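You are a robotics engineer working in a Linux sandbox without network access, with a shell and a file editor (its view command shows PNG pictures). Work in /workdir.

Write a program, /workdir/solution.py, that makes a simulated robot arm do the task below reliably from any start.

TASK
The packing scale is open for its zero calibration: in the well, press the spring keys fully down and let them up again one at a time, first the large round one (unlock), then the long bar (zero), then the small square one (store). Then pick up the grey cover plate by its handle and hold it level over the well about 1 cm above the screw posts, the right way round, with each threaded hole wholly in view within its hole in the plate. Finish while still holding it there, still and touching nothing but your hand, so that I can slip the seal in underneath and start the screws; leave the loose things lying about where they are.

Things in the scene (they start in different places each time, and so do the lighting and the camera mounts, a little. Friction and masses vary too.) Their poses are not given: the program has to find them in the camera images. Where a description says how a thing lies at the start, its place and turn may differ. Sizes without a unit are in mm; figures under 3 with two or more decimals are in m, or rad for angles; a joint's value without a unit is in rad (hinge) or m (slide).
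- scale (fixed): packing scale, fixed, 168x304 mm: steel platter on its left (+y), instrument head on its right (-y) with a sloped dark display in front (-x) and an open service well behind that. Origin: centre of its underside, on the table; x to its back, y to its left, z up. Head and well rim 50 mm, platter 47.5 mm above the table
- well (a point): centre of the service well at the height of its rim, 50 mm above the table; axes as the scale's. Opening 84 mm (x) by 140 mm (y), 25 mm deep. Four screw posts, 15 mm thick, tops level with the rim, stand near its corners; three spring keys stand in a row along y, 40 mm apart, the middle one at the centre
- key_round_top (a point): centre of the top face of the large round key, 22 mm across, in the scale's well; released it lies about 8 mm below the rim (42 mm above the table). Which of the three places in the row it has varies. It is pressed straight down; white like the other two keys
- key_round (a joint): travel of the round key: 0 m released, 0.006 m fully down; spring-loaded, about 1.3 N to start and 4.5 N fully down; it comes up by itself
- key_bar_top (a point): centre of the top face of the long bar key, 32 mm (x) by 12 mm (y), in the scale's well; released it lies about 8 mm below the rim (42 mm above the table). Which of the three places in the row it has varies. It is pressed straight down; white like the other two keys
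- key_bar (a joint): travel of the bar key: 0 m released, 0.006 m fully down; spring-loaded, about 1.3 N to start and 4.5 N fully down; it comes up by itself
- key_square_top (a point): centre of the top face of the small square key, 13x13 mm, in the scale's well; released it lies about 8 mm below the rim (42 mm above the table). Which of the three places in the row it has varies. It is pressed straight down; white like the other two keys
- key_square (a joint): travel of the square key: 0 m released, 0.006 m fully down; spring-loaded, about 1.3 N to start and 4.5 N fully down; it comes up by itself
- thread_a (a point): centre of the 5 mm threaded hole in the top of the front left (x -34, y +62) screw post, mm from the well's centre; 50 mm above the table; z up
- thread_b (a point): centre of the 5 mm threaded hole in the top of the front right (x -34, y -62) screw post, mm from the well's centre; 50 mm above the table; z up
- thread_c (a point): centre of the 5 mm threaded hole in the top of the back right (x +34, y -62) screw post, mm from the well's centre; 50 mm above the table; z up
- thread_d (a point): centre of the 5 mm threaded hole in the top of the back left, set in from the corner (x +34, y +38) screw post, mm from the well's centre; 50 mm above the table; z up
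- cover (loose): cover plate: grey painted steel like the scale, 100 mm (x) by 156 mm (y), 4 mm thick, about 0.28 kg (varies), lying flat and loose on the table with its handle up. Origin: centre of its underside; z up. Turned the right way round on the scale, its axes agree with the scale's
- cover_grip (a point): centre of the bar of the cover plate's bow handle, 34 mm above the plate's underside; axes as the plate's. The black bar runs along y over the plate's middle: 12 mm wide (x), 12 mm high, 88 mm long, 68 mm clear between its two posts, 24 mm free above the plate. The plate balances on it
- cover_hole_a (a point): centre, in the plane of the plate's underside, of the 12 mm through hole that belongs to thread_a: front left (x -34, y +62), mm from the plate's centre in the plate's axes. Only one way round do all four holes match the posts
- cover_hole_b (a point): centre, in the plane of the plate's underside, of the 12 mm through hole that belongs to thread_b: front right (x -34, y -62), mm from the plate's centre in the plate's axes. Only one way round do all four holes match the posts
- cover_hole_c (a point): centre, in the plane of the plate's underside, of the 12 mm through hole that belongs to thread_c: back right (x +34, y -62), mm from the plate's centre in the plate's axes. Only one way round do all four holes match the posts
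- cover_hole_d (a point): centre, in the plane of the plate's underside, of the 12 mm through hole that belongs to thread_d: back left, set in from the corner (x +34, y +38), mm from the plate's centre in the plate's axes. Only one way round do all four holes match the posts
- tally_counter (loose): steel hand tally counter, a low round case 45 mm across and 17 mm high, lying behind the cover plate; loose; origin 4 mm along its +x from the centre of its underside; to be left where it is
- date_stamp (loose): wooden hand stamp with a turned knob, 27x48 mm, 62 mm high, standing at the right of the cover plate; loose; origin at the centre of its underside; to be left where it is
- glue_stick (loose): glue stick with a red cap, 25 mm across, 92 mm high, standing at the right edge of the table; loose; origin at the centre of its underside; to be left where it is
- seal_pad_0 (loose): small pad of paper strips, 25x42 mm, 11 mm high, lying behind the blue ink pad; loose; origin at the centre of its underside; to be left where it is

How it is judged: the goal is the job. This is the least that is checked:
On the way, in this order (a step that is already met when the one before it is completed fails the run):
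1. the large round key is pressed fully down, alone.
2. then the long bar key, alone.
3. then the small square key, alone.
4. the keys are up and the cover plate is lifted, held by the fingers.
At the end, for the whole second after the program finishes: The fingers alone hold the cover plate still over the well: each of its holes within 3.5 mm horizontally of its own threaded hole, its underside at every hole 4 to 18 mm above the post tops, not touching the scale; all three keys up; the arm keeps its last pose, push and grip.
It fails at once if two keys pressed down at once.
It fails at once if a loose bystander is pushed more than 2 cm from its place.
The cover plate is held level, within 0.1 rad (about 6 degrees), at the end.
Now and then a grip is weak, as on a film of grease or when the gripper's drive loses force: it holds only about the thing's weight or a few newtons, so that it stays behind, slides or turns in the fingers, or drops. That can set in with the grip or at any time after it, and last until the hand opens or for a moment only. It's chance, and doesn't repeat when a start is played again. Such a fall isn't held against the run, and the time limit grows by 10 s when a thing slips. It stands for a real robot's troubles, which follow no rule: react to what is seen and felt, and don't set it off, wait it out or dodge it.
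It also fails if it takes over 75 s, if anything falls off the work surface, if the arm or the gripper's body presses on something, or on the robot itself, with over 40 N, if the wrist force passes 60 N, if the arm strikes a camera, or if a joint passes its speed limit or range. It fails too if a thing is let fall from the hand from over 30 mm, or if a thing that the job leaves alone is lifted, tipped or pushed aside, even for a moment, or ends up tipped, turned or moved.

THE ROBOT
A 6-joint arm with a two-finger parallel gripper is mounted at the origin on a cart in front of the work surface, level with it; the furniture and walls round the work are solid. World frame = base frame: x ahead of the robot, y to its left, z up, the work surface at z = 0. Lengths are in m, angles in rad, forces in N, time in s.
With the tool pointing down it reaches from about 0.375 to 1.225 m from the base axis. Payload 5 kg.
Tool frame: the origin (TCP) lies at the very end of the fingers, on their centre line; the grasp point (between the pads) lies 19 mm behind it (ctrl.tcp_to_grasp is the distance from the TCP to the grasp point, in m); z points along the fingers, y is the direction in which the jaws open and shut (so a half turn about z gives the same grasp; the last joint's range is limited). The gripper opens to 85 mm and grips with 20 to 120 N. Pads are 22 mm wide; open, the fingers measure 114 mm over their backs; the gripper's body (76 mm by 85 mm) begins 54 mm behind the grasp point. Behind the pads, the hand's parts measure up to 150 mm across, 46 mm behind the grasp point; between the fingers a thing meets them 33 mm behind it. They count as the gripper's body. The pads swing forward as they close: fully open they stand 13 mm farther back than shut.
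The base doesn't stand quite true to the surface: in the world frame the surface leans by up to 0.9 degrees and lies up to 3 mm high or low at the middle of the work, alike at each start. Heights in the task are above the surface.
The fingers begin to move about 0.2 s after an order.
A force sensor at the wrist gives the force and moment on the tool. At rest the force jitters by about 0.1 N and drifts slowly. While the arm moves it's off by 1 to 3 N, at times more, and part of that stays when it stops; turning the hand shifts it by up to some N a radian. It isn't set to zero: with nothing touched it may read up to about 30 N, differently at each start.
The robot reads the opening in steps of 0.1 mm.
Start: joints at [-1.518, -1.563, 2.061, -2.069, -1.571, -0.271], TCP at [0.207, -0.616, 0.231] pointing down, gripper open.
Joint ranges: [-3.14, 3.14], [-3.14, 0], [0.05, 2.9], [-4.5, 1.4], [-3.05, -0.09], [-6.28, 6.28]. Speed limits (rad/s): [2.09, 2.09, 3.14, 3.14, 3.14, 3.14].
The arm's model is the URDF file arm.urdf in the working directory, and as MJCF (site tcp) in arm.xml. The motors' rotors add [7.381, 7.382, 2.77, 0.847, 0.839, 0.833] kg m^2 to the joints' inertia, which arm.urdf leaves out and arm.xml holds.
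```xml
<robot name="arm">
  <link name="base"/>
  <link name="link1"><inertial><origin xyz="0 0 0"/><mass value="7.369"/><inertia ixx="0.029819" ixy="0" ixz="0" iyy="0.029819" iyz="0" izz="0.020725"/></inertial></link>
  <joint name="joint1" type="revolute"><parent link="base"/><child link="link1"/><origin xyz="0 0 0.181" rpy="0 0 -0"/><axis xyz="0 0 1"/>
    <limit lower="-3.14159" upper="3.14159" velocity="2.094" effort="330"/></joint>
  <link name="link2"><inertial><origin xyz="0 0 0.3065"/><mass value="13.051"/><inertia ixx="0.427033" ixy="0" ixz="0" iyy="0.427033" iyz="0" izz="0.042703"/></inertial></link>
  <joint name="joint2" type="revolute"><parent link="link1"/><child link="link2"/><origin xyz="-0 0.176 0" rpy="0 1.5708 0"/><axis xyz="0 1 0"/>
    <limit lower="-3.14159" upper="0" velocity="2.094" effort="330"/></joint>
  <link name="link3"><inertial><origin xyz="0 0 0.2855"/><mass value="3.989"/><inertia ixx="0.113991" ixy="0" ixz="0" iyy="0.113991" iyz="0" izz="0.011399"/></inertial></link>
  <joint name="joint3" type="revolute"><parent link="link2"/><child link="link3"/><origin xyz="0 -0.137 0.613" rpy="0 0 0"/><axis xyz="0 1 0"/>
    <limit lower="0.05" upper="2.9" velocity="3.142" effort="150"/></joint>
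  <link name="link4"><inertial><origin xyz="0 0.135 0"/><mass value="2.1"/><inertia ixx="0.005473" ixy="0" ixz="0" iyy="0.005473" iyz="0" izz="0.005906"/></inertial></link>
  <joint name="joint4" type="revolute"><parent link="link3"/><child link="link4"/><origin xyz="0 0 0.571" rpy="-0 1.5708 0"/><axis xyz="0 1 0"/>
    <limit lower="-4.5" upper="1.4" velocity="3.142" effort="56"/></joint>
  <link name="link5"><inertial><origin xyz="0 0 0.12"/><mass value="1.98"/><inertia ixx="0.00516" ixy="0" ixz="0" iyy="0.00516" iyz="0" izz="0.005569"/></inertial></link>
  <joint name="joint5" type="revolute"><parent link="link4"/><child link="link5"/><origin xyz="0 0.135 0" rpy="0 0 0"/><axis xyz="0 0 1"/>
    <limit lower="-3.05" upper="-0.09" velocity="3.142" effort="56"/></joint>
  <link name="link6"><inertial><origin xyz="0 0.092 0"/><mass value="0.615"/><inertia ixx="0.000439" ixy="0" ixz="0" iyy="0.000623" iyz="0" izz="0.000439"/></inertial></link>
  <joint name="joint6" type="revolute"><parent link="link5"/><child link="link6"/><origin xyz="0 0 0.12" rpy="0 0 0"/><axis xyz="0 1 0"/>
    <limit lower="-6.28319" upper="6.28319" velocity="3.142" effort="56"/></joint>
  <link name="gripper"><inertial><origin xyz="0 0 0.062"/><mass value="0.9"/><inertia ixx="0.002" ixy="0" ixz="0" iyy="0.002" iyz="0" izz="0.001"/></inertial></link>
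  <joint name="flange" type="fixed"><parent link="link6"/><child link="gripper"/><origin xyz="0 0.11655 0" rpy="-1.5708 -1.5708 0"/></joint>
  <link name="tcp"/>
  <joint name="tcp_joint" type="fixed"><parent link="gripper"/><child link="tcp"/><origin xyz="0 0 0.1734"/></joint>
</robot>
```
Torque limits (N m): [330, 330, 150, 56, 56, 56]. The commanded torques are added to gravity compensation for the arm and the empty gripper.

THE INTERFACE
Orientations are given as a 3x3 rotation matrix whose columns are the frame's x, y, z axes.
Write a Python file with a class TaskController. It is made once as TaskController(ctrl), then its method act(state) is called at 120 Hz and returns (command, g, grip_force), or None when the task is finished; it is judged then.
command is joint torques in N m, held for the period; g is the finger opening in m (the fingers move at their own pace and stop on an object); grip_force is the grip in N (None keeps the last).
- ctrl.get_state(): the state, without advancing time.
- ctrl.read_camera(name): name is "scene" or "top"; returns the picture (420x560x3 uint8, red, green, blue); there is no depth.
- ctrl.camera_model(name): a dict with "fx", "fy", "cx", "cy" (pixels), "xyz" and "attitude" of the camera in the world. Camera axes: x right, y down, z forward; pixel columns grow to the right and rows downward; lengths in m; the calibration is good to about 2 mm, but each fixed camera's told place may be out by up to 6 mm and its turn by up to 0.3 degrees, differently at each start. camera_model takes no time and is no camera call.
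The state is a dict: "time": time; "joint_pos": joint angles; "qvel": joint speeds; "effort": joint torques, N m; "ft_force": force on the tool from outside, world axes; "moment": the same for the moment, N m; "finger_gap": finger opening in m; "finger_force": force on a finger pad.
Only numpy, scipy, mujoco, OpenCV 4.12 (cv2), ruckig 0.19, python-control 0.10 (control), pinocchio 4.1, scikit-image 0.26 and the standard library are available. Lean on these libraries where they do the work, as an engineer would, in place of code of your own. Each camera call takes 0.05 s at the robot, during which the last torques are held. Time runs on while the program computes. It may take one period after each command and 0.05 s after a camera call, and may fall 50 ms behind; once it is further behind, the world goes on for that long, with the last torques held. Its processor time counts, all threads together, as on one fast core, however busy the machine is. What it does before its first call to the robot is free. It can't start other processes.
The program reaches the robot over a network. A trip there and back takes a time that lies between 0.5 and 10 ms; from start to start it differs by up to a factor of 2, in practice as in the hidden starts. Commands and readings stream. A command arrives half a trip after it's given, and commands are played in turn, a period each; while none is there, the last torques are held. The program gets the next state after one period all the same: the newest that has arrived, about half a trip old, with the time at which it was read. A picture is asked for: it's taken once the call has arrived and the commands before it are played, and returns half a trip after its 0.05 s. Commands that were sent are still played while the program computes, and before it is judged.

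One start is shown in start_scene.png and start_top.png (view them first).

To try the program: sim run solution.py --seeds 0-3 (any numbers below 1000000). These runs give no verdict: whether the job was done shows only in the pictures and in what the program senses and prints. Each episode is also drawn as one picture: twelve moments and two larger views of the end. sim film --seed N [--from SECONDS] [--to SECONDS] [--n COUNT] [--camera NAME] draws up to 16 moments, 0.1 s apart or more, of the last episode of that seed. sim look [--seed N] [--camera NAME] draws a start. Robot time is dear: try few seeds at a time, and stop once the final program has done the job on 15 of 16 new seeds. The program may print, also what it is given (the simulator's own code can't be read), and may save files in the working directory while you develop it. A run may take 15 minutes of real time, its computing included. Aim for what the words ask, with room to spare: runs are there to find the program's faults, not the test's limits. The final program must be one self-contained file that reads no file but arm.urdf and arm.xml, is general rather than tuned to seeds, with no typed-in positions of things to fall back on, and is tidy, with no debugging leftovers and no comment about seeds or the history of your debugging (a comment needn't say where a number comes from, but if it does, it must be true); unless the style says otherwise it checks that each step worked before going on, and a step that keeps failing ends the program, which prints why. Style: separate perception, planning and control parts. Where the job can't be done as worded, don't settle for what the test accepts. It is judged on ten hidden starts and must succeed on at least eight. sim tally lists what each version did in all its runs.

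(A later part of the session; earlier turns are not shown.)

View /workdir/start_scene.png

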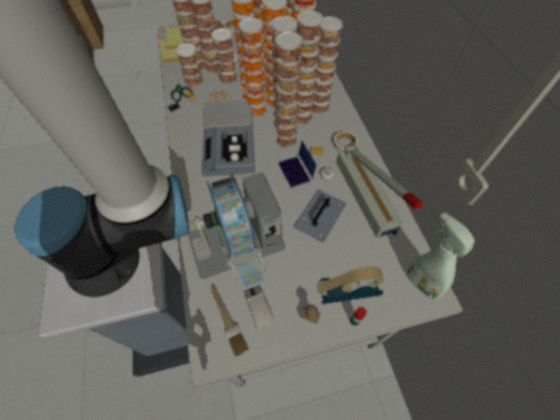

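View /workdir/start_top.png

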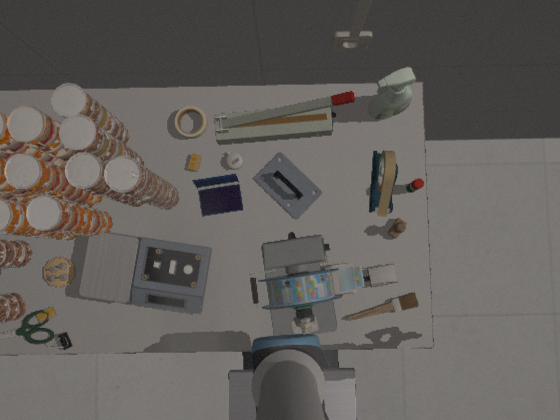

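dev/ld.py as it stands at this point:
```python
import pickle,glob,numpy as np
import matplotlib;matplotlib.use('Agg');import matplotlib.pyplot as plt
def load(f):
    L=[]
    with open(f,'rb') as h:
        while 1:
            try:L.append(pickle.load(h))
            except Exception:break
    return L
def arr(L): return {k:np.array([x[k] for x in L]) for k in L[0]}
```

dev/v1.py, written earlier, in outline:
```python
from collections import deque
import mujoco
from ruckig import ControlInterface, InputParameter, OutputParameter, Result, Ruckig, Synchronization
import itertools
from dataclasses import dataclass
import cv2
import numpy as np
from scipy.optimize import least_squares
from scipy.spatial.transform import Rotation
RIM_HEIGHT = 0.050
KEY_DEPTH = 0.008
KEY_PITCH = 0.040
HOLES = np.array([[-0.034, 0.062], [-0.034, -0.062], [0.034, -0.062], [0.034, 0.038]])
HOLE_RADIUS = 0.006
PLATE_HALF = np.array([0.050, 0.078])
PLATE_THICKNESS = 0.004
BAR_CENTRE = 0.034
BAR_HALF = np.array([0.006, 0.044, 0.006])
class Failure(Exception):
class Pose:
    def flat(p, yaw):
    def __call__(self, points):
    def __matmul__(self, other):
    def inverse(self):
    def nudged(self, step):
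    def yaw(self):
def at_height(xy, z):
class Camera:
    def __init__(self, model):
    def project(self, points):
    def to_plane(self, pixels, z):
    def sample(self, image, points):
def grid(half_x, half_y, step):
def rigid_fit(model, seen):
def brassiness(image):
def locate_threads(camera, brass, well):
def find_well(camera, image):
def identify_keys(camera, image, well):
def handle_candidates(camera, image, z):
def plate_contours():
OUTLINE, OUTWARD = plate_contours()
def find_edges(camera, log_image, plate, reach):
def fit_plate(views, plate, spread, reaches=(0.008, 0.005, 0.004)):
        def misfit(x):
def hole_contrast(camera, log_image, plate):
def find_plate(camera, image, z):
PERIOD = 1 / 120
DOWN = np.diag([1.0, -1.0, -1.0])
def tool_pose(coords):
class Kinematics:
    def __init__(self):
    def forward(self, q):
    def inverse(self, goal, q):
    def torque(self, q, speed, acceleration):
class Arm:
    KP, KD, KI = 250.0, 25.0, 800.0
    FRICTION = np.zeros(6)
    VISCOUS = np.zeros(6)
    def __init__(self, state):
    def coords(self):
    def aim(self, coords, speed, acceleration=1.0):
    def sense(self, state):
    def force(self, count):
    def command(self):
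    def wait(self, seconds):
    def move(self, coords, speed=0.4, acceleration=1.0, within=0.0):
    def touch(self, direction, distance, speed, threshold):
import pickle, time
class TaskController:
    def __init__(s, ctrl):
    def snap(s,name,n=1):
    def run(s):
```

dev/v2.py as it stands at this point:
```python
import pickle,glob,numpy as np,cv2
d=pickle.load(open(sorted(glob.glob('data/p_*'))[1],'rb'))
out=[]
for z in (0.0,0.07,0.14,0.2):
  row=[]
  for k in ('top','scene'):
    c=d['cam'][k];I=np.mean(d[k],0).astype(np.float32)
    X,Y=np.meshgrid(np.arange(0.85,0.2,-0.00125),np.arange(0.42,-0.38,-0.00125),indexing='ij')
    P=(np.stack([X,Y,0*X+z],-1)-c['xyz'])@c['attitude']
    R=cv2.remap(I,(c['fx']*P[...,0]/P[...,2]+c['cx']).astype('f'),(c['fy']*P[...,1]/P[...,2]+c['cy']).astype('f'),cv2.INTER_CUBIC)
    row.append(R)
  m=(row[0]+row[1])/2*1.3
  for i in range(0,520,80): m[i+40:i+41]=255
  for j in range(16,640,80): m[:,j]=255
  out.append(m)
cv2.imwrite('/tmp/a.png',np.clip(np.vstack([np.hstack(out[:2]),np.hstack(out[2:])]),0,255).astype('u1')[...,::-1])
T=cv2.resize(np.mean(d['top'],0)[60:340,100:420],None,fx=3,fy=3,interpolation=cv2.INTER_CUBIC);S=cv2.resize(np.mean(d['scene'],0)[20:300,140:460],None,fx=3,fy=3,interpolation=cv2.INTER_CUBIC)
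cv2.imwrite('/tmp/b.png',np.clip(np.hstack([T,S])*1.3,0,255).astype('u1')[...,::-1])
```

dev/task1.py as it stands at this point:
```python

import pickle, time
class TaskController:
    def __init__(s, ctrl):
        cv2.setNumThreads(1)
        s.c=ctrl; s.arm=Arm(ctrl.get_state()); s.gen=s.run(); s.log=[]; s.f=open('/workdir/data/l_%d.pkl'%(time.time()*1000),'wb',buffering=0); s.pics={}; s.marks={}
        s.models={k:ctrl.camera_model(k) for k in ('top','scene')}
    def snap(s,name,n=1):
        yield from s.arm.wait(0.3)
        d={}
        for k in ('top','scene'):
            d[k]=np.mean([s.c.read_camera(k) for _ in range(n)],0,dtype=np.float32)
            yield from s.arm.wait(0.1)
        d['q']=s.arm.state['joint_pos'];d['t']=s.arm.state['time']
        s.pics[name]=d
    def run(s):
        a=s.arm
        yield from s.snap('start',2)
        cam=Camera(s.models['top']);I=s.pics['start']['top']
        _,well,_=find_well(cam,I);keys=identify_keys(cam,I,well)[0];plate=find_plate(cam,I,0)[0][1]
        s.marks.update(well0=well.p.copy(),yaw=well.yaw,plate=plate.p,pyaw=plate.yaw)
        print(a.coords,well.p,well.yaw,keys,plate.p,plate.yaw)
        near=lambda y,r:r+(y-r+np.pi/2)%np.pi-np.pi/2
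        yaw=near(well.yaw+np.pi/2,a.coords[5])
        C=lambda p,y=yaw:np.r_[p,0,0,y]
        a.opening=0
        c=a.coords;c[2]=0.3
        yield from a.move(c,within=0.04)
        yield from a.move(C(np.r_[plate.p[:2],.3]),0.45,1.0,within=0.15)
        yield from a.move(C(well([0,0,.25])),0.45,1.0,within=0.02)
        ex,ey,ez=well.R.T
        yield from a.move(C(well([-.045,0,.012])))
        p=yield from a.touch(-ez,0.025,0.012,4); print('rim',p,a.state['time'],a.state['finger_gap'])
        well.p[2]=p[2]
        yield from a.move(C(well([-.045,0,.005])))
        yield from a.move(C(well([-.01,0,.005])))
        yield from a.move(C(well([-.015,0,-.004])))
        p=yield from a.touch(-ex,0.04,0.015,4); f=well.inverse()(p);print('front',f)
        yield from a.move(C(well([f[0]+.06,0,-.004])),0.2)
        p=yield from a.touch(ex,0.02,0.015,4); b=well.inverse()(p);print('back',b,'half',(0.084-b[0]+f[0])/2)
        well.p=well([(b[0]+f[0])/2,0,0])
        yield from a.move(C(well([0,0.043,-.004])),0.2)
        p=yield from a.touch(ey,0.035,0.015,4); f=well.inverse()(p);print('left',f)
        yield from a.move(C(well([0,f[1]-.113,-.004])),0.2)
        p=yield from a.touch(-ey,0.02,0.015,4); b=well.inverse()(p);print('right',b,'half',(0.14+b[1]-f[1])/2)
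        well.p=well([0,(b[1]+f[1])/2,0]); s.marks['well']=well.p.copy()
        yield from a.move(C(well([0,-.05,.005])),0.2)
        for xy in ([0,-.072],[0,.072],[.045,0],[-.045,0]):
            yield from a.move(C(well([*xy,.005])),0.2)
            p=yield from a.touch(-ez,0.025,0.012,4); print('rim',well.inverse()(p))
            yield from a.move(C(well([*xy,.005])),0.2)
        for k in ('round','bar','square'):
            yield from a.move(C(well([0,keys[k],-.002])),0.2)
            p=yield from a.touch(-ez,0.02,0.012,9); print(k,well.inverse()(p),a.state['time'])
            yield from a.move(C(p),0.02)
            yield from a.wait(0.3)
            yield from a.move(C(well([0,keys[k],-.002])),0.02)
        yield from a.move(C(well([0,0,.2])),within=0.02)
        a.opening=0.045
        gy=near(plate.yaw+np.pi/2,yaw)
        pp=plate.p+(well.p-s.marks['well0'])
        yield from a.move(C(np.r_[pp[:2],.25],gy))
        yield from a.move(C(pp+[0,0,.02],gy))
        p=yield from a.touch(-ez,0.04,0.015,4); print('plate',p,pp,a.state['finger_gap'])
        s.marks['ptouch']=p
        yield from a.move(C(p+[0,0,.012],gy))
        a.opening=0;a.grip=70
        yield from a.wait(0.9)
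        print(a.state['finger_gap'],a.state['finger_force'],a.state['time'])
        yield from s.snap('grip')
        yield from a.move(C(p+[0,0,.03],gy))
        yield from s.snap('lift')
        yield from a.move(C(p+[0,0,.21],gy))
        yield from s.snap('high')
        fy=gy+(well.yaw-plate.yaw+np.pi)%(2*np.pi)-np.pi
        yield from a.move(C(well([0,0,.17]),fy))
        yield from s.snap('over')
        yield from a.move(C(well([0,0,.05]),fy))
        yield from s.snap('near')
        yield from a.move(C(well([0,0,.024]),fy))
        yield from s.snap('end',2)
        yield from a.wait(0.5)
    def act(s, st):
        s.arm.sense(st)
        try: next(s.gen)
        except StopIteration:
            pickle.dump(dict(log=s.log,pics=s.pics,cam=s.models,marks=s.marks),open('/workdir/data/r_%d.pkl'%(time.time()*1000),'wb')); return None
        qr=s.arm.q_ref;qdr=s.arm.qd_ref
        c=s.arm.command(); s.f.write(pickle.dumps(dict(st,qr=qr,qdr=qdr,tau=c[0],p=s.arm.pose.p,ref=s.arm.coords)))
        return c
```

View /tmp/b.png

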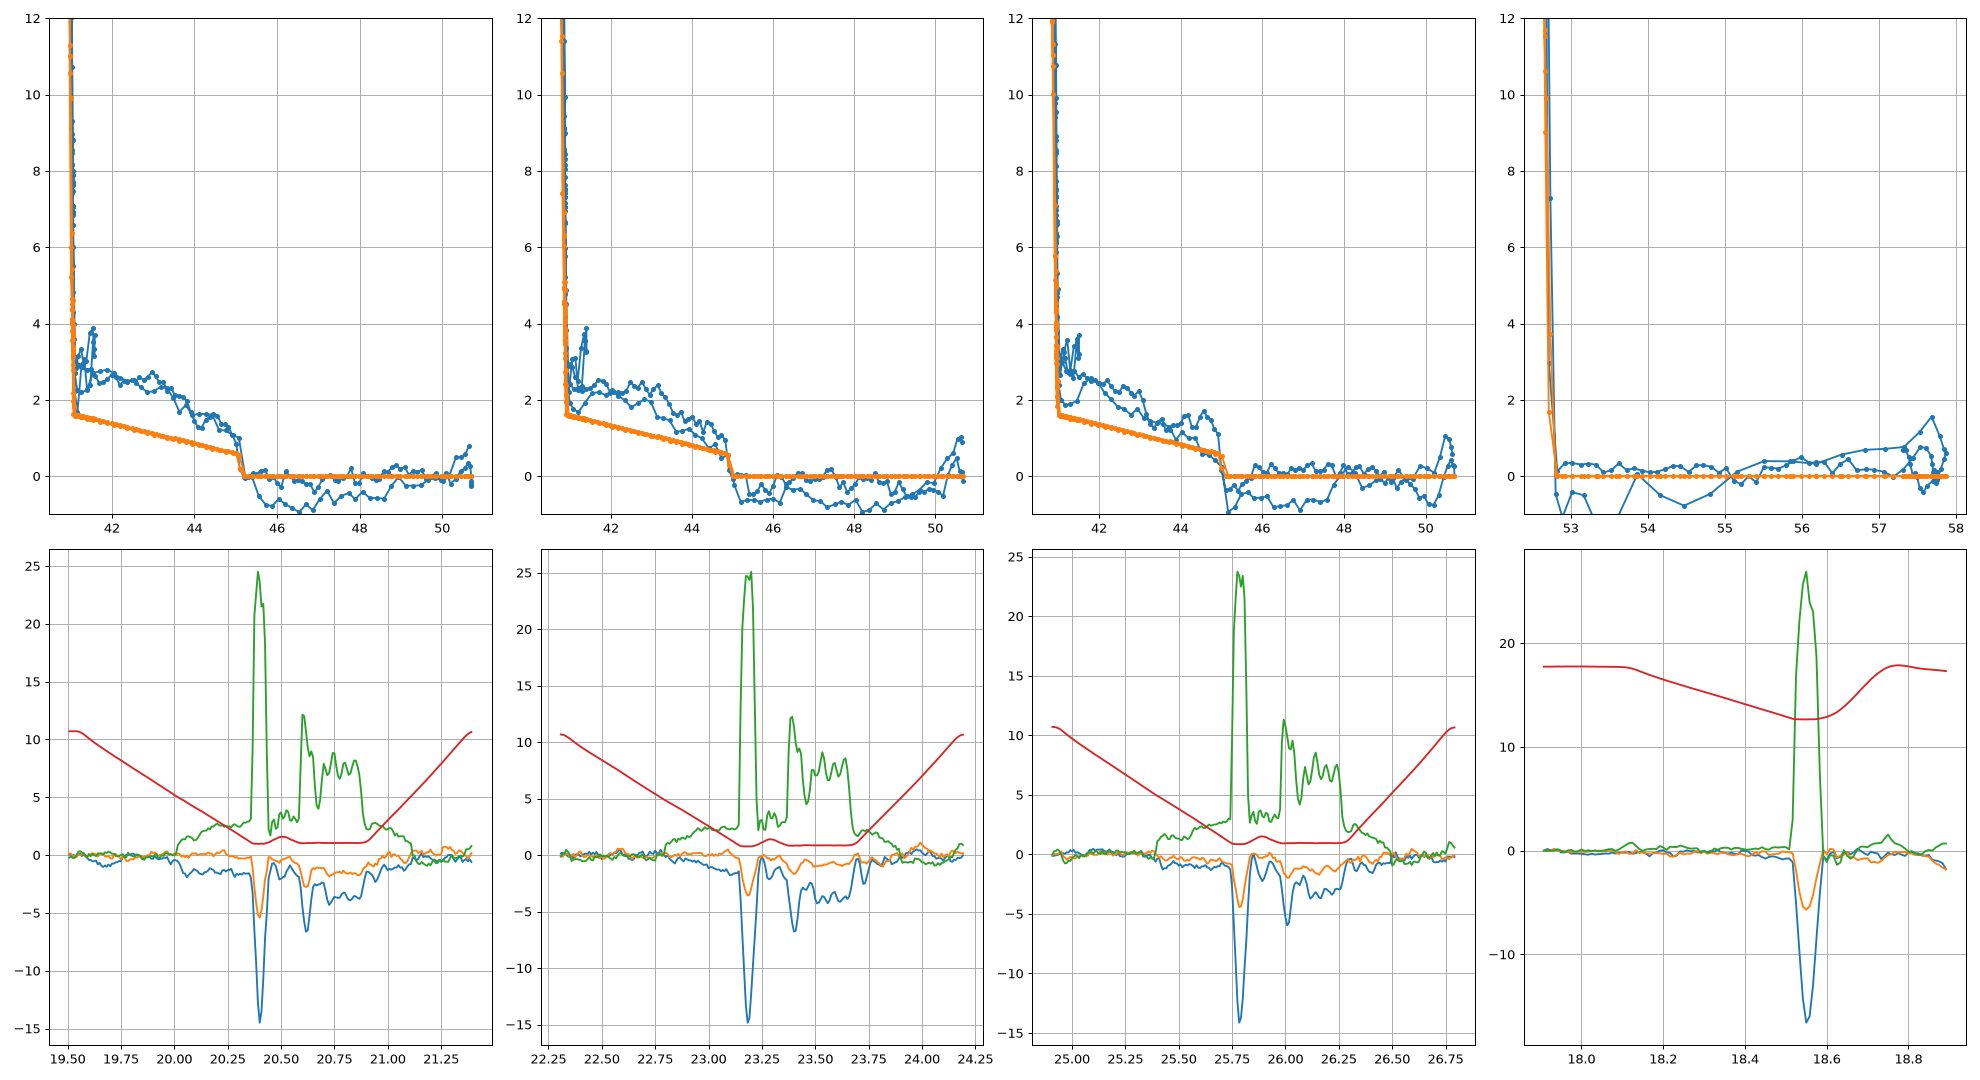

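```bash
cd /workdir; cat > dev/a4.py <<'E'
import sys;sys.path.insert(0,'dev')
from ld import *
from v1 import *
D=arr(load(sorted(glob.glob('data/l_*'))[-1]));t=D['time']
F=D['ft_force']-D['ft_force'][600:640].mean(0);M=D['moment']-D['moment'][600:640].mean(0)
Rz=Pose.flat([0,0,0],.179).R
from scipy.signal import find_peaks
for i in find_peaks(np.linalg.norm(F,axis=1),height=7,distance=15)[0]:
    f=F[i-1:i+2].mean(0)@Rz;m=M[i-1:i+2].mean(0)@Rz
    print(round(t[i],2),f.round(1),m.round(2),[((-(m[1]+L*f[0])/f[2]*1e3).round(1),((m[0]-L*f[1])/f[2]*1e3).round(1)) for L in (.1734,)],D['finger_force'][i].round(1))
P=[pickle.load(open(f,'rb')) for f in sorted(glob.glob('data/p_*'))];out=[]
for d in P:
    I=np.ascontiguousarray(np.mean(d['top'],0),np.float32);c=Camera(d['cam']['top']);w=find_well(c,I)[1]
    g=grid(.05,.08,.0002)[::-1,::-1]
    S=np.ascontiguousarray(np.mean(d['scene'],0),np.float32)
    out.append(np.hstack([c.sample(I,w(at_height(g,-.008))),Camera(d['cam']['scene']).sample(S,w(at_height(g,-.008)))]))
cv2.imwrite('/tmp/a.png',np.clip((np.vstack(out)/160)**.55*255,0,255).astype('u1')[...,::-1])
E
python dev/a4.py; sim film --seed 1 --camera foo
```

View /tmp/a.png

```text
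0.96 [ 3.1  0.4 -6.3] [ 0.1  -0.63 -0.01] [(np.float64(-13.9), np.float64(-5.7))] 0.0
1.43 [ 6.1 -0.2 -6.2] [-0.1  -0.61 -0.01] [(np.float64(71.6), np.float64(10.8))] 0.0
1.61 [ 1.1  4.5 -6.7] [ 0.13 -0.63 -0.  ] [(np.float64(-66.0), np.float64(97.3))] 0.0
1.94 [ 5.2  1.8 -5.2] [ 0.1  -0.63 -0.01] [(np.float64(52.5), np.float64(39.0))] 0.0
2.19 [ 4.7  2.3 -5.8] [ 0.11 -0.63 -0.01] [(np.float64(31.7), np.float64(50.5))] 0.0
2.56 [ 4.1  1.2 -6. ] [ 0.07 -0.86  0.  ] [(np.float64(-24.4), np.float64(22.4))] 0.0
2.86 [ 4.8  0.5 -4.8] [ 0.07 -0.84 -0.  ] [(np.float64(-1.6), np.float64(4.5))] 0.0
3.21 [ 4.3  1.5 -6.8] [ 0.34 -0.67  0.  ] [(np.float64(10.0), np.float64(-10.4))] 0.0
3.95 [-0.2  0.3 -8.6] [ 0.11 -0.63  0.  ] [(np.float64(-77.7), np.float64(-6.6))] 0.0
4.31 [ 3.6 -0.1 -6.1] [ 0.1  -0.64 -0.  ] [(np.float64(-3.4), np.float64(-20.1))] 0.0
5.52 [-13.7  -2.3  21.9] [-0.66  4.09  0.  ] [(np.float64(-78.3), np.float64(-11.7))] 13.6
7.97 [  9.9   0.7 -10.5] [ 0.23 -2.82  0.01] [(np.float64(-106.4), np.float64(-10.4))] 4.1
9.72 [ 28.3 -39.3 -12.3] [-11.49  -8.2   -0.51] [(np.float64(-266.6), np.float64(379.4))] 22.2
10.77 [ 1.7 -6.2 -3.2] [-1.83 -0.5   0.01] [(np.float64(-66.7), np.float64(233.2))] 3.8
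12.2 [ 2.3  7.1 -4. ] [ 2.03 -0.67 -0.  ] [(np.float64(-66.2), np.float64(-199.0))] 3.7
13.58 [-11.2   0.5  17.3] [ 0.13  3.3  -0.05] [(np.float64(-78.4), np.float64(2.1))] 11.6
15.46 [-9.8 -3.4 15.6] [-0.88  2.94  0.04] [(np.float64(-79.5), np.float64(-18.7))] 10.8
16.92 [-9.7 -1.4 14.5] [-0.35  2.92 -0.  ] [(np.float64(-84.9), np.float64(-7.9))] 10.6
17.34 [ 3.6 -0.5 -5.9] [ 0.11 -0.86 -0.  ] [(np.float64(-40.6), np.float64(-35.0))] 0.0
18.55 [-13.7  -2.1  21.3] [-0.59  4.02  0.  ] [(np.float64(-77.4), np.float64(-10.5))] 13.7
20.4 [-11.9  -2.5  19.1] [-0.75  3.56  0.  ] [(np.float64(-78.8), np.float64(-16.2))] 12.1
20.61 [-3.5 -1.4  7.5] [-0.26  1.02 -0.  ] [(np.float64(-54.3), np.float64(-2.3))] 6.0
23.18 [-12.4  -0.6  20.9] [-0.17  3.73  0.  ] [(np.float64(-76.1), np.float64(-3.3))] 12.5
23.39 [-3.8 -0.1  8.2] [-0.01  1.09 -0.  ] [(np.float64(-52.5), np.float64(1.7))] 6.3
25.78 [-11.6  -1.4  19.2] [-0.43  3.46 -0.  ] [(np.float64(-75.8), np.float64(-10.1))] 12.0
25.99 [-2.  -0.3  6.5] [-0.06  0.62  0.  ] [(np.float64(-42.2), np.float64(-0.7))] 5.8
29.52 [ 0.8  1.  -7.5] [ 0.07 -0.66  0.07] [(np.float64(-70.5), np.float64(13.2))] 0.0
29.66 [ 2.3  0.5 -6.2] [ 0.07 -0.67  0.08] [(np.float64(-42.7), np.float64(2.8))] 0.0
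31.36 [-3.8  2.7 13.9] [0.62 0.52 0.08] [(np.float64(10.0), np.float64(11.0))] 10.1
32.17 [-1.7  1.9  4.6] [0.63 0.04 0.05] [(np.float64(53.4), np.float64(64.0))] 57.1
33.39 [ 0.1  0.6 -9.5] [ 0.08 -0.63  0.08] [(np.float64(-64.5), np.float64(2.9))] 68.2
33.67 [ 0.7  0.7 -7.2] [ 0.07 -0.67  0.08] [(np.float64(-75.5), np.float64(6.7))] 68.2
33.82 [ 0.9  0.7 -7.1] [ 0.07 -0.67  0.07] [(np.float64(-73.3), np.float64(5.9))] 68.2
34.08 [ 0.7  0.5 -7.2] [ 0.07 -0.67  0.08] [(np.float64(-76.4), np.float64(1.6))] 68.2
34.42 [  0.6   0.5 -10.2] [ 0.08 -0.65  0.07] [(np.float64(-54.2), np.float64(1.4))] 68.2
34.6 [ 0.4  0.2 -8.9] [ 0.07 -0.68  0.08] [(np.float64(-69.4), np.float64(-3.3))] 68.2
34.74 [-0.5 -1.1 -7.3] [ 0.08 -0.66  0.08] [(np.float64(-103.1), np.float64(-35.8))] 68.2
34.88 [ 1.3 -2.2 -6.9] [ 0.08 -0.67  0.08] [(np.float64(-66.5), np.float64(-66.3))] 68.2
35.27 [ 0.6  0.6 -7.2] [ 0.07 -0.66  0.06] [(np.float64(-76.3), np.float64(4.0))] 68.2
35.39 [ 0.7  0.7 -7. ] [ 0.07 -0.66  0.07] [(np.float64(-78.0), np.float64(7.2))] 68.2
35.66 [ 0.6  0.5 -6.9] [ 0.07 -0.67  0.07] [(np.float64(-83.5), np.float64(3.4))] 68.2
36.02 [ 0.4 -0.8 -7.9] [-0.14 -0.73  0.08] [(np.float64(-84.3), np.float64(0.4))] 68.2
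36.21 [ 0.4 -0.4 -8.8] [-0.13 -0.73  0.08] [(np.float64(-75.3), np.float64(7.0))] 68.2
36.34 [ 0.8 -0.2 -7.8] [ 0.06 -0.67  0.08] [(np.float64(-68.0), np.float64(-13.0))] 68.1
36.55 [ 0.2  2.6 -7.6] [ 0.04 -0.66  0.08] [(np.float64(-83.0), np.float64(54.5))] 68.1
36.83 [-2.1  1.1 -9.9] [ 0.04 -0.65  0.06] [(np.float64(-102.4), np.float64(15.6))] 68.1
36.98 [-1.1  3.1 -5.7] [ 0.03 -0.63  0.04] [(np.float64(-143.1), np.float64(89.1))] 68.1
37.12 [ 0.2  2.4 -8.6] [ 0.02 -0.63  0.02] [(np.float64(-68.4), np.float64(45.1))] 68.1
37.25 [-0.3  3.4 -6.1] [ 0.02 -0.63  0.  ] [(np.float64(-111.8), np.float64(94.5))] 68.1
37.38 [ 1.9  7.6 -6.2] [ 0.19 -0.55 -0.01] [(np.float64(-36.8), np.float64(182.8))] 68.1
37.56 [ 1.3  5.4 -6.8] [ 0.22 -0.55 -0.02] [(np.float64(-48.2), np.float64(106.5))] 68.1
37.69 [ 1.   4.2 -6.8] [ 0.14 -0.56 -0.03] [(np.float64(-57.6), np.float64(88.0))] 68.1
37.88 [ 1.3  3.2 -6.9] [ 0.02 -0.61 -0.03] [(np.float64(-56.2), np.float64(78.3))] 68.1
38.01 [ 1.3  3.4 -6.9] [ 0.02 -0.6  -0.03] [(np.float64(-53.9), np.float64(81.4))] 68.1
38.21 [ 1.4  3.4 -7. ] [ 0.03 -0.61 -0.04] [(np.float64(-50.9), np.float64(80.5))] 68.1
38.4 [ 1.5  3.1 -6.9] [ 0.02 -0.6  -0.04] [(np.float64(-50.1), np.float64(75.6))] 68.1
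38.55 [ 2.9  4.  -5.5] [ 0.03 -0.61 -0.03] [(np.float64(-20.7), np.float64(121.8))] 68.1
38.68 [ 1.7  3.9 -5.5] [ 0.02 -0.6  -0.03] [(np.float64(-56.1), np.float64(117.3))] 68.1
38.9 [ -0.    3.5 -10.6] [ 0.02 -0.6  -0.03] [(np.float64(-57.5), np.float64(54.9))] 68.1
39.05 [ 0.8  4.5 -9.7] [ 0.03 -0.61 -0.04] [(np.float64(-48.5), np.float64(77.0))] 68.1
39.19 [ 1.3  3.7 -6.6] [ 0.03 -0.6  -0.04] [(np.float64(-56.3), np.float64(91.4))] 68.1
39.33 [ 1.2  3.7 -6.9] [ 0.02 -0.6  -0.02] [(np.float64(-56.8), np.float64(90.3))] 68.1
39.46 [ 1.1  3.6 -6.8] [ 0.03 -0.6  -0.03] [(np.float64(-59.6), np.float64(86.2))] 68.1
39.73 [ 1.3  3.6 -6.8] [ 0.02 -0.6  -0.04] [(np.float64(-56.7), np.float64(89.8))] 68.1
39.88 [ 0.9  3.3 -6.1] [ 0.03 -0.61 -0.03] [(np.float64(-75.3), np.float64(88.2))] 68.1
40.02 [ 1.   2.6 -7.5] [ 0.03 -0.61 -0.03] [(np.float64(-57.7), np.float64(56.4))] 68.1
40.18 [ 1.1  3.9 -9.1] [ 0.04 -0.6  -0.04] [(np.float64(-44.5), np.float64(69.5))] 68.1
40.33 [ 1.1  3.4 -6.9] [ 0.02 -0.61 -0.03] [(np.float64(-61.5), np.float64(83.9))] 68.1
40.54 [ 1.   3.5 -7. ] [ 0.03 -0.61 -0.04] [(np.float64(-61.3), np.float64(81.9))] 68.1
40.78 [ 1.1  3.5 -6.8] [ 0.02 -0.6  -0.02] [(np.float64(-58.3), np.float64(87.4))] 68.1
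41.06 [ 1.4  3.6 -6.8] [ 0.02 -0.61 -0.03] [(np.float64(-53.9), np.float64(87.4))] 68.1
41.24 [ 1.4  3.4 -6.9] [ 0.03 -0.61 -0.03] [(np.float64(-54.6), np.float64(82.4))] 68.1
41.43 [ 1.2  3.5 -6.7] [ 0.03 -0.59 -0.02] [(np.float64(-57.9), np.float64(86.8))] 68.1
refused: cameras: scene, top
```

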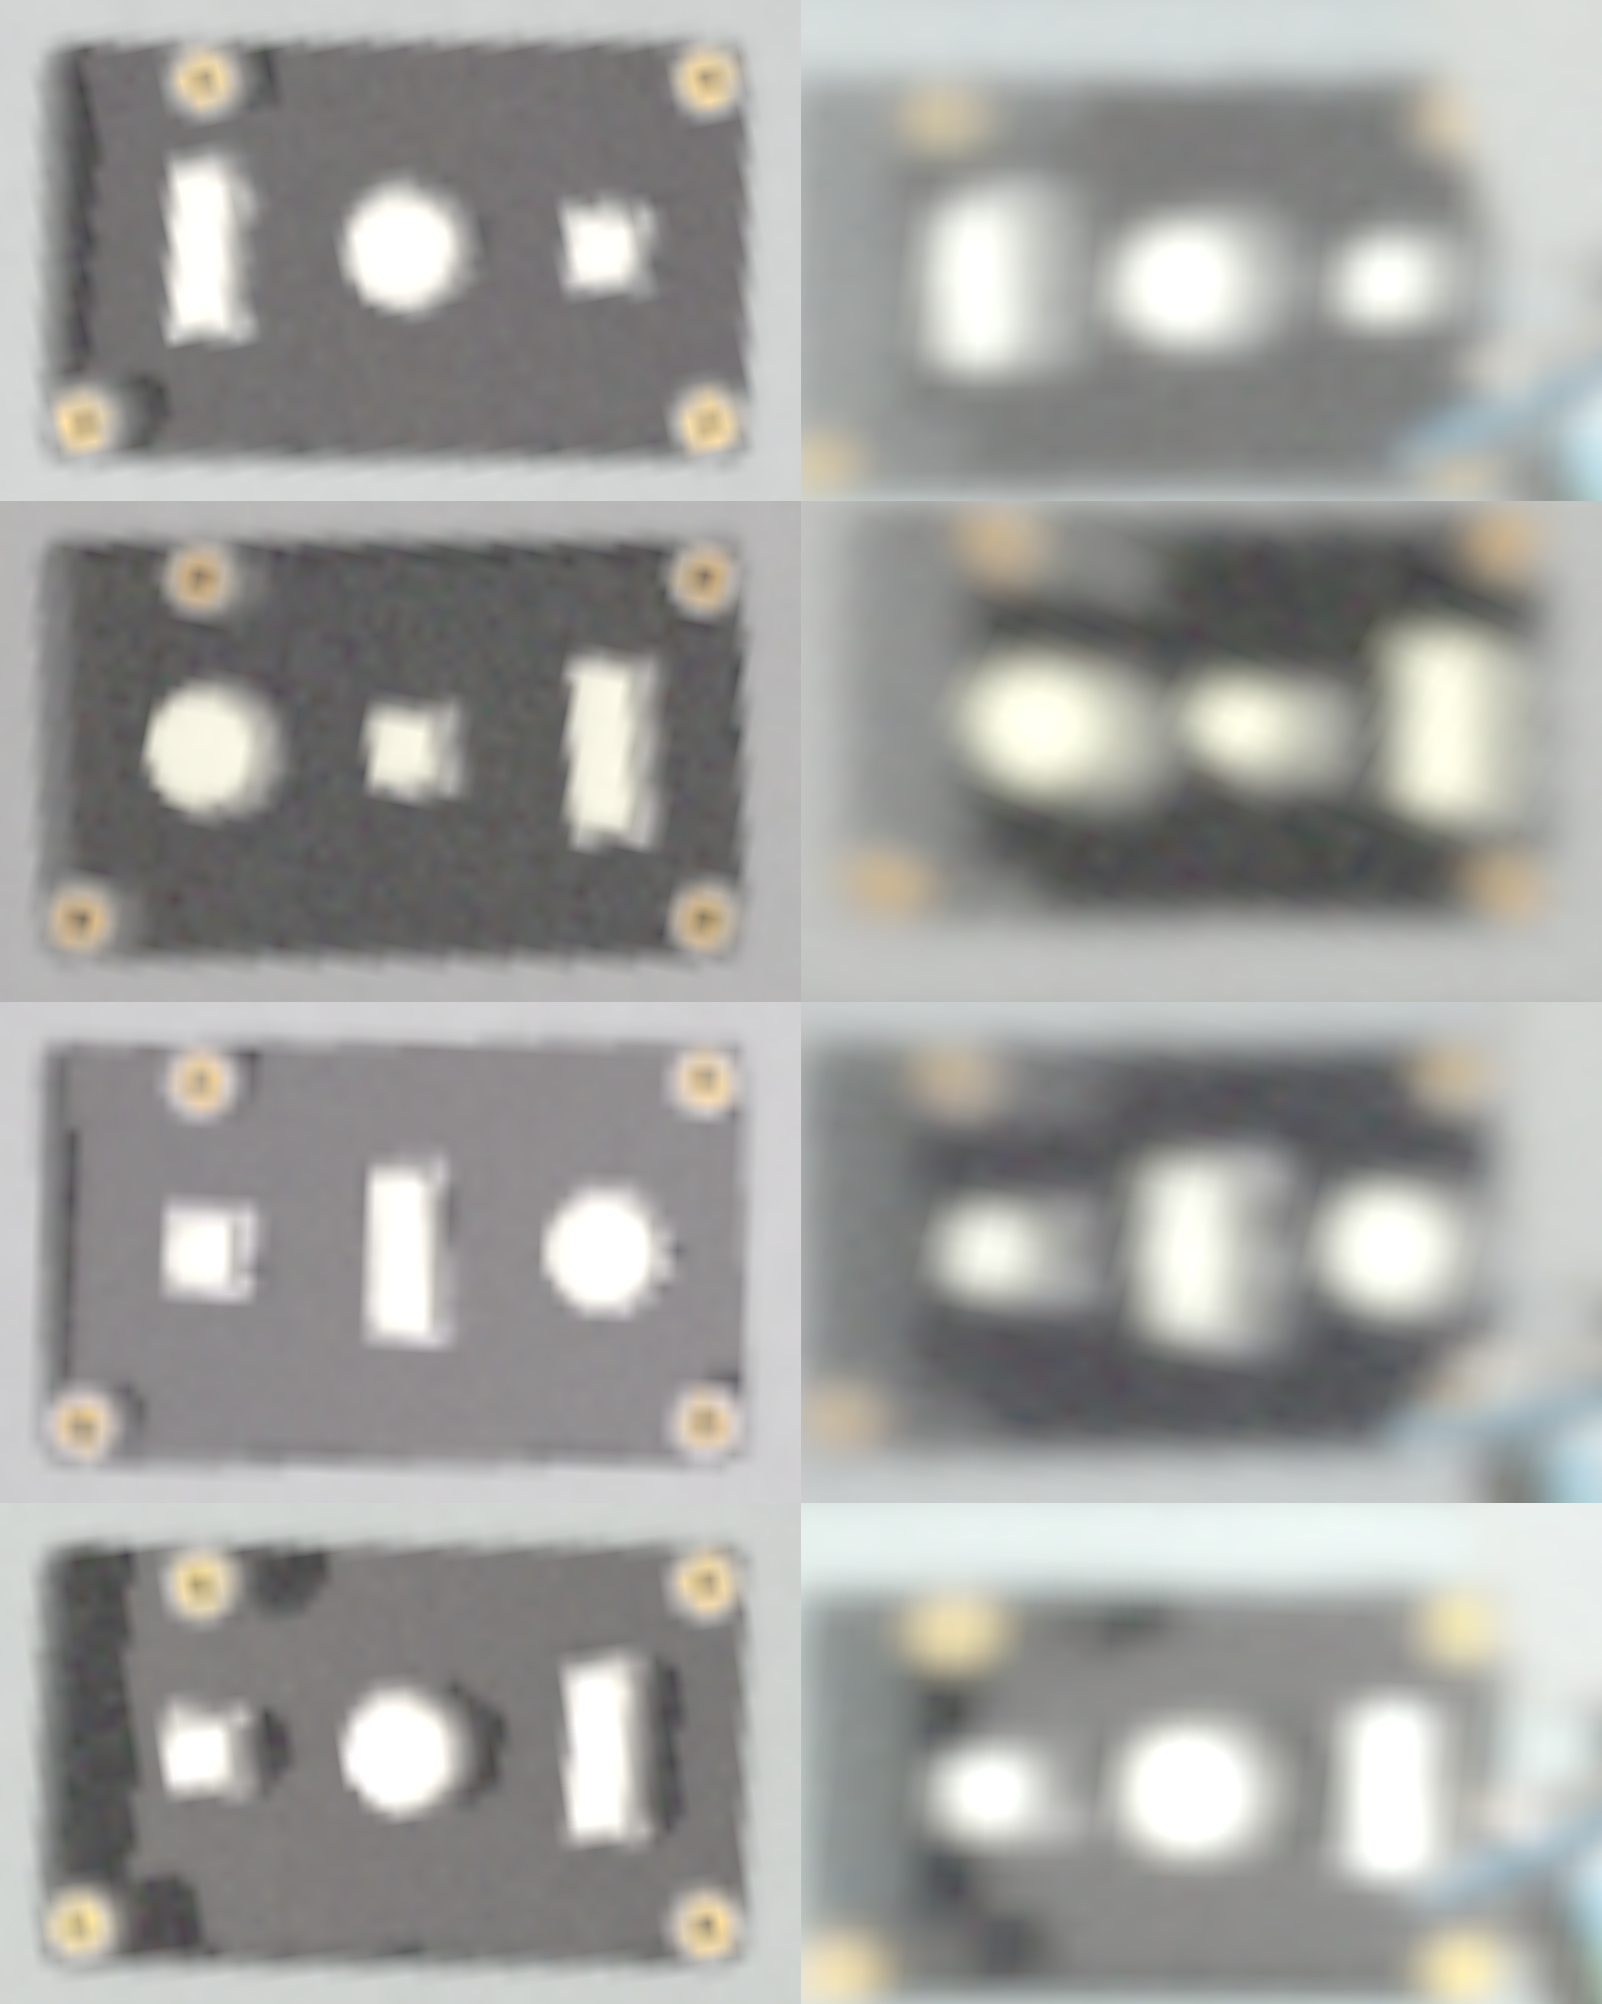

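```bash
cd /workdir; python - <<'E'
s=open('dev/task1.py').read()
a=s.index("        yield from a.move(C(well([f[0]+.06");b=s.index("    def act")
s=s[:a]+'''        well.p=well([f[0]+.042-.0064,0,0])
        yield from a.move(C(well([0,0,-.004])),0.2)
        yield from a.move(C(well([0,0.043,-.004])),0.2)
        p=yield from a.touch(ey,0.035,0.015,4); f=well.inverse()(p)
        well.p=well([0,f[1]-.059,0])
        yield from a.move(C(well([0,.05,-.004])),0.2)
        print(keys)
        for dy,pts in ((0,[(0,0),(.011,0),(.016,0),(.022,0),(.03,0),(0,-.015)]),(np.pi/2,[(0,-.04),(0,-.019),(0,0),(0,.04)])):
          for xy in pts:
            yield from a.move(C(well([0,0,-.002]),yaw+dy),0.2)
            yield from a.move(C(well([*xy,-.002]),yaw+dy),0.2)
            yield from a.wait(.15)
            a.aim(C(well([*xy,-.028]),yaw+dy),.01);first=None;last=0
            while not a.arrived and a.state['finger_force']<5:
                yield
                ff=a.state['finger_force']
                if first is None and ff>.1: first=(round(well.inverse()(a.pose.p)[2]*1e3,2),round(ff,2))
                if ff<2.6: last=ff
            print(dy,xy,'first',first,'stop',round(well.inverse()(a.pose.p)[2]*1e3,2),round(last,2),a.state['time'])
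            yield from a.move(C(well([*xy,-.002]),yaw+dy),0.05)
'''+s[b:]
open('dev/task2.py','w').write(s)
E
cat dev/hdr.py dev/perc.py dev/ctl.py dev/task2.py > dev/v2.py; time sim run dev/v2.py --seeds 1
```

```text
seed 1: ran (38.74 s, 0.05 s of it while the program computed)
  peaks (forces smoothed over 0.04 s; joint_speed as a share of its limit): {'wrist_N': 22.93, 'joint_speed': 0.5}
  printed:
    [ 0.20678159 -0.61570837  0.23054669  0.          0.         -1.24699513] [0.43951519 0.3080635  0.05      ] 0.17911279918558123 {'round': 0.04, 'bar': -0.04, 'square': 0.0} [ 6.29726072e-01 -1.29819240e-02  8.33676958e-07] 2.3141479077531897
    rim [0.39532485 0.3000783  0.05269322] 5.55 0.0
    front [-3.30291631e-02 -8.50054749e-06 -3.91538038e-03]
    {'round': 0.04, 'bar': -0.04, 'square': 0.0}
    0 (0, 0) first (np.float64(-7.68), 0.13) stop -11.8 1.62 11.85
    0 (0.011, 0) first (np.float64(-7.7), 0.48) stop -11.89 1.94 13.75
    0 (0.016, 0) first (np.float64(-14.25), 0.57) stop -18.41 1.68 16.675
    0 (0.022, 0) first (np.float64(-25.59), 0.41) stop -25.65 0.41 20.5167
    0 (0.03, 0) first (np.float64(-7.03), 0.11) stop -7.81 2.41 22.8417
    0 (0, -0.015) first (np.float64(-8.09), 0.22) stop -12.68 2.03 25.2583
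    1.5707963267948966 (0, -0.04) first (np.float64(-7.78), 0.41) stop -11.85 1.62 28.9083
    1.5707963267948966 (0, -0.019) first (np.float64(-16.2), 0.12) stop -25.78 2.47 32.775
    1.5707963267948966 (0, 0) first (np.float64(-7.7), 0.33) stop -11.8 1.62 35.0083
    1.5707963267948966 (0, 0.04) first (np.float64(-7.61), 0.51) stop -11.67 1.62 37.0667
seed 1 drawn, picture: /workdir/pics/film_8_1.png
1 run

real	1m4.097s
user	0m0.044s
sys	0m0.004s
```

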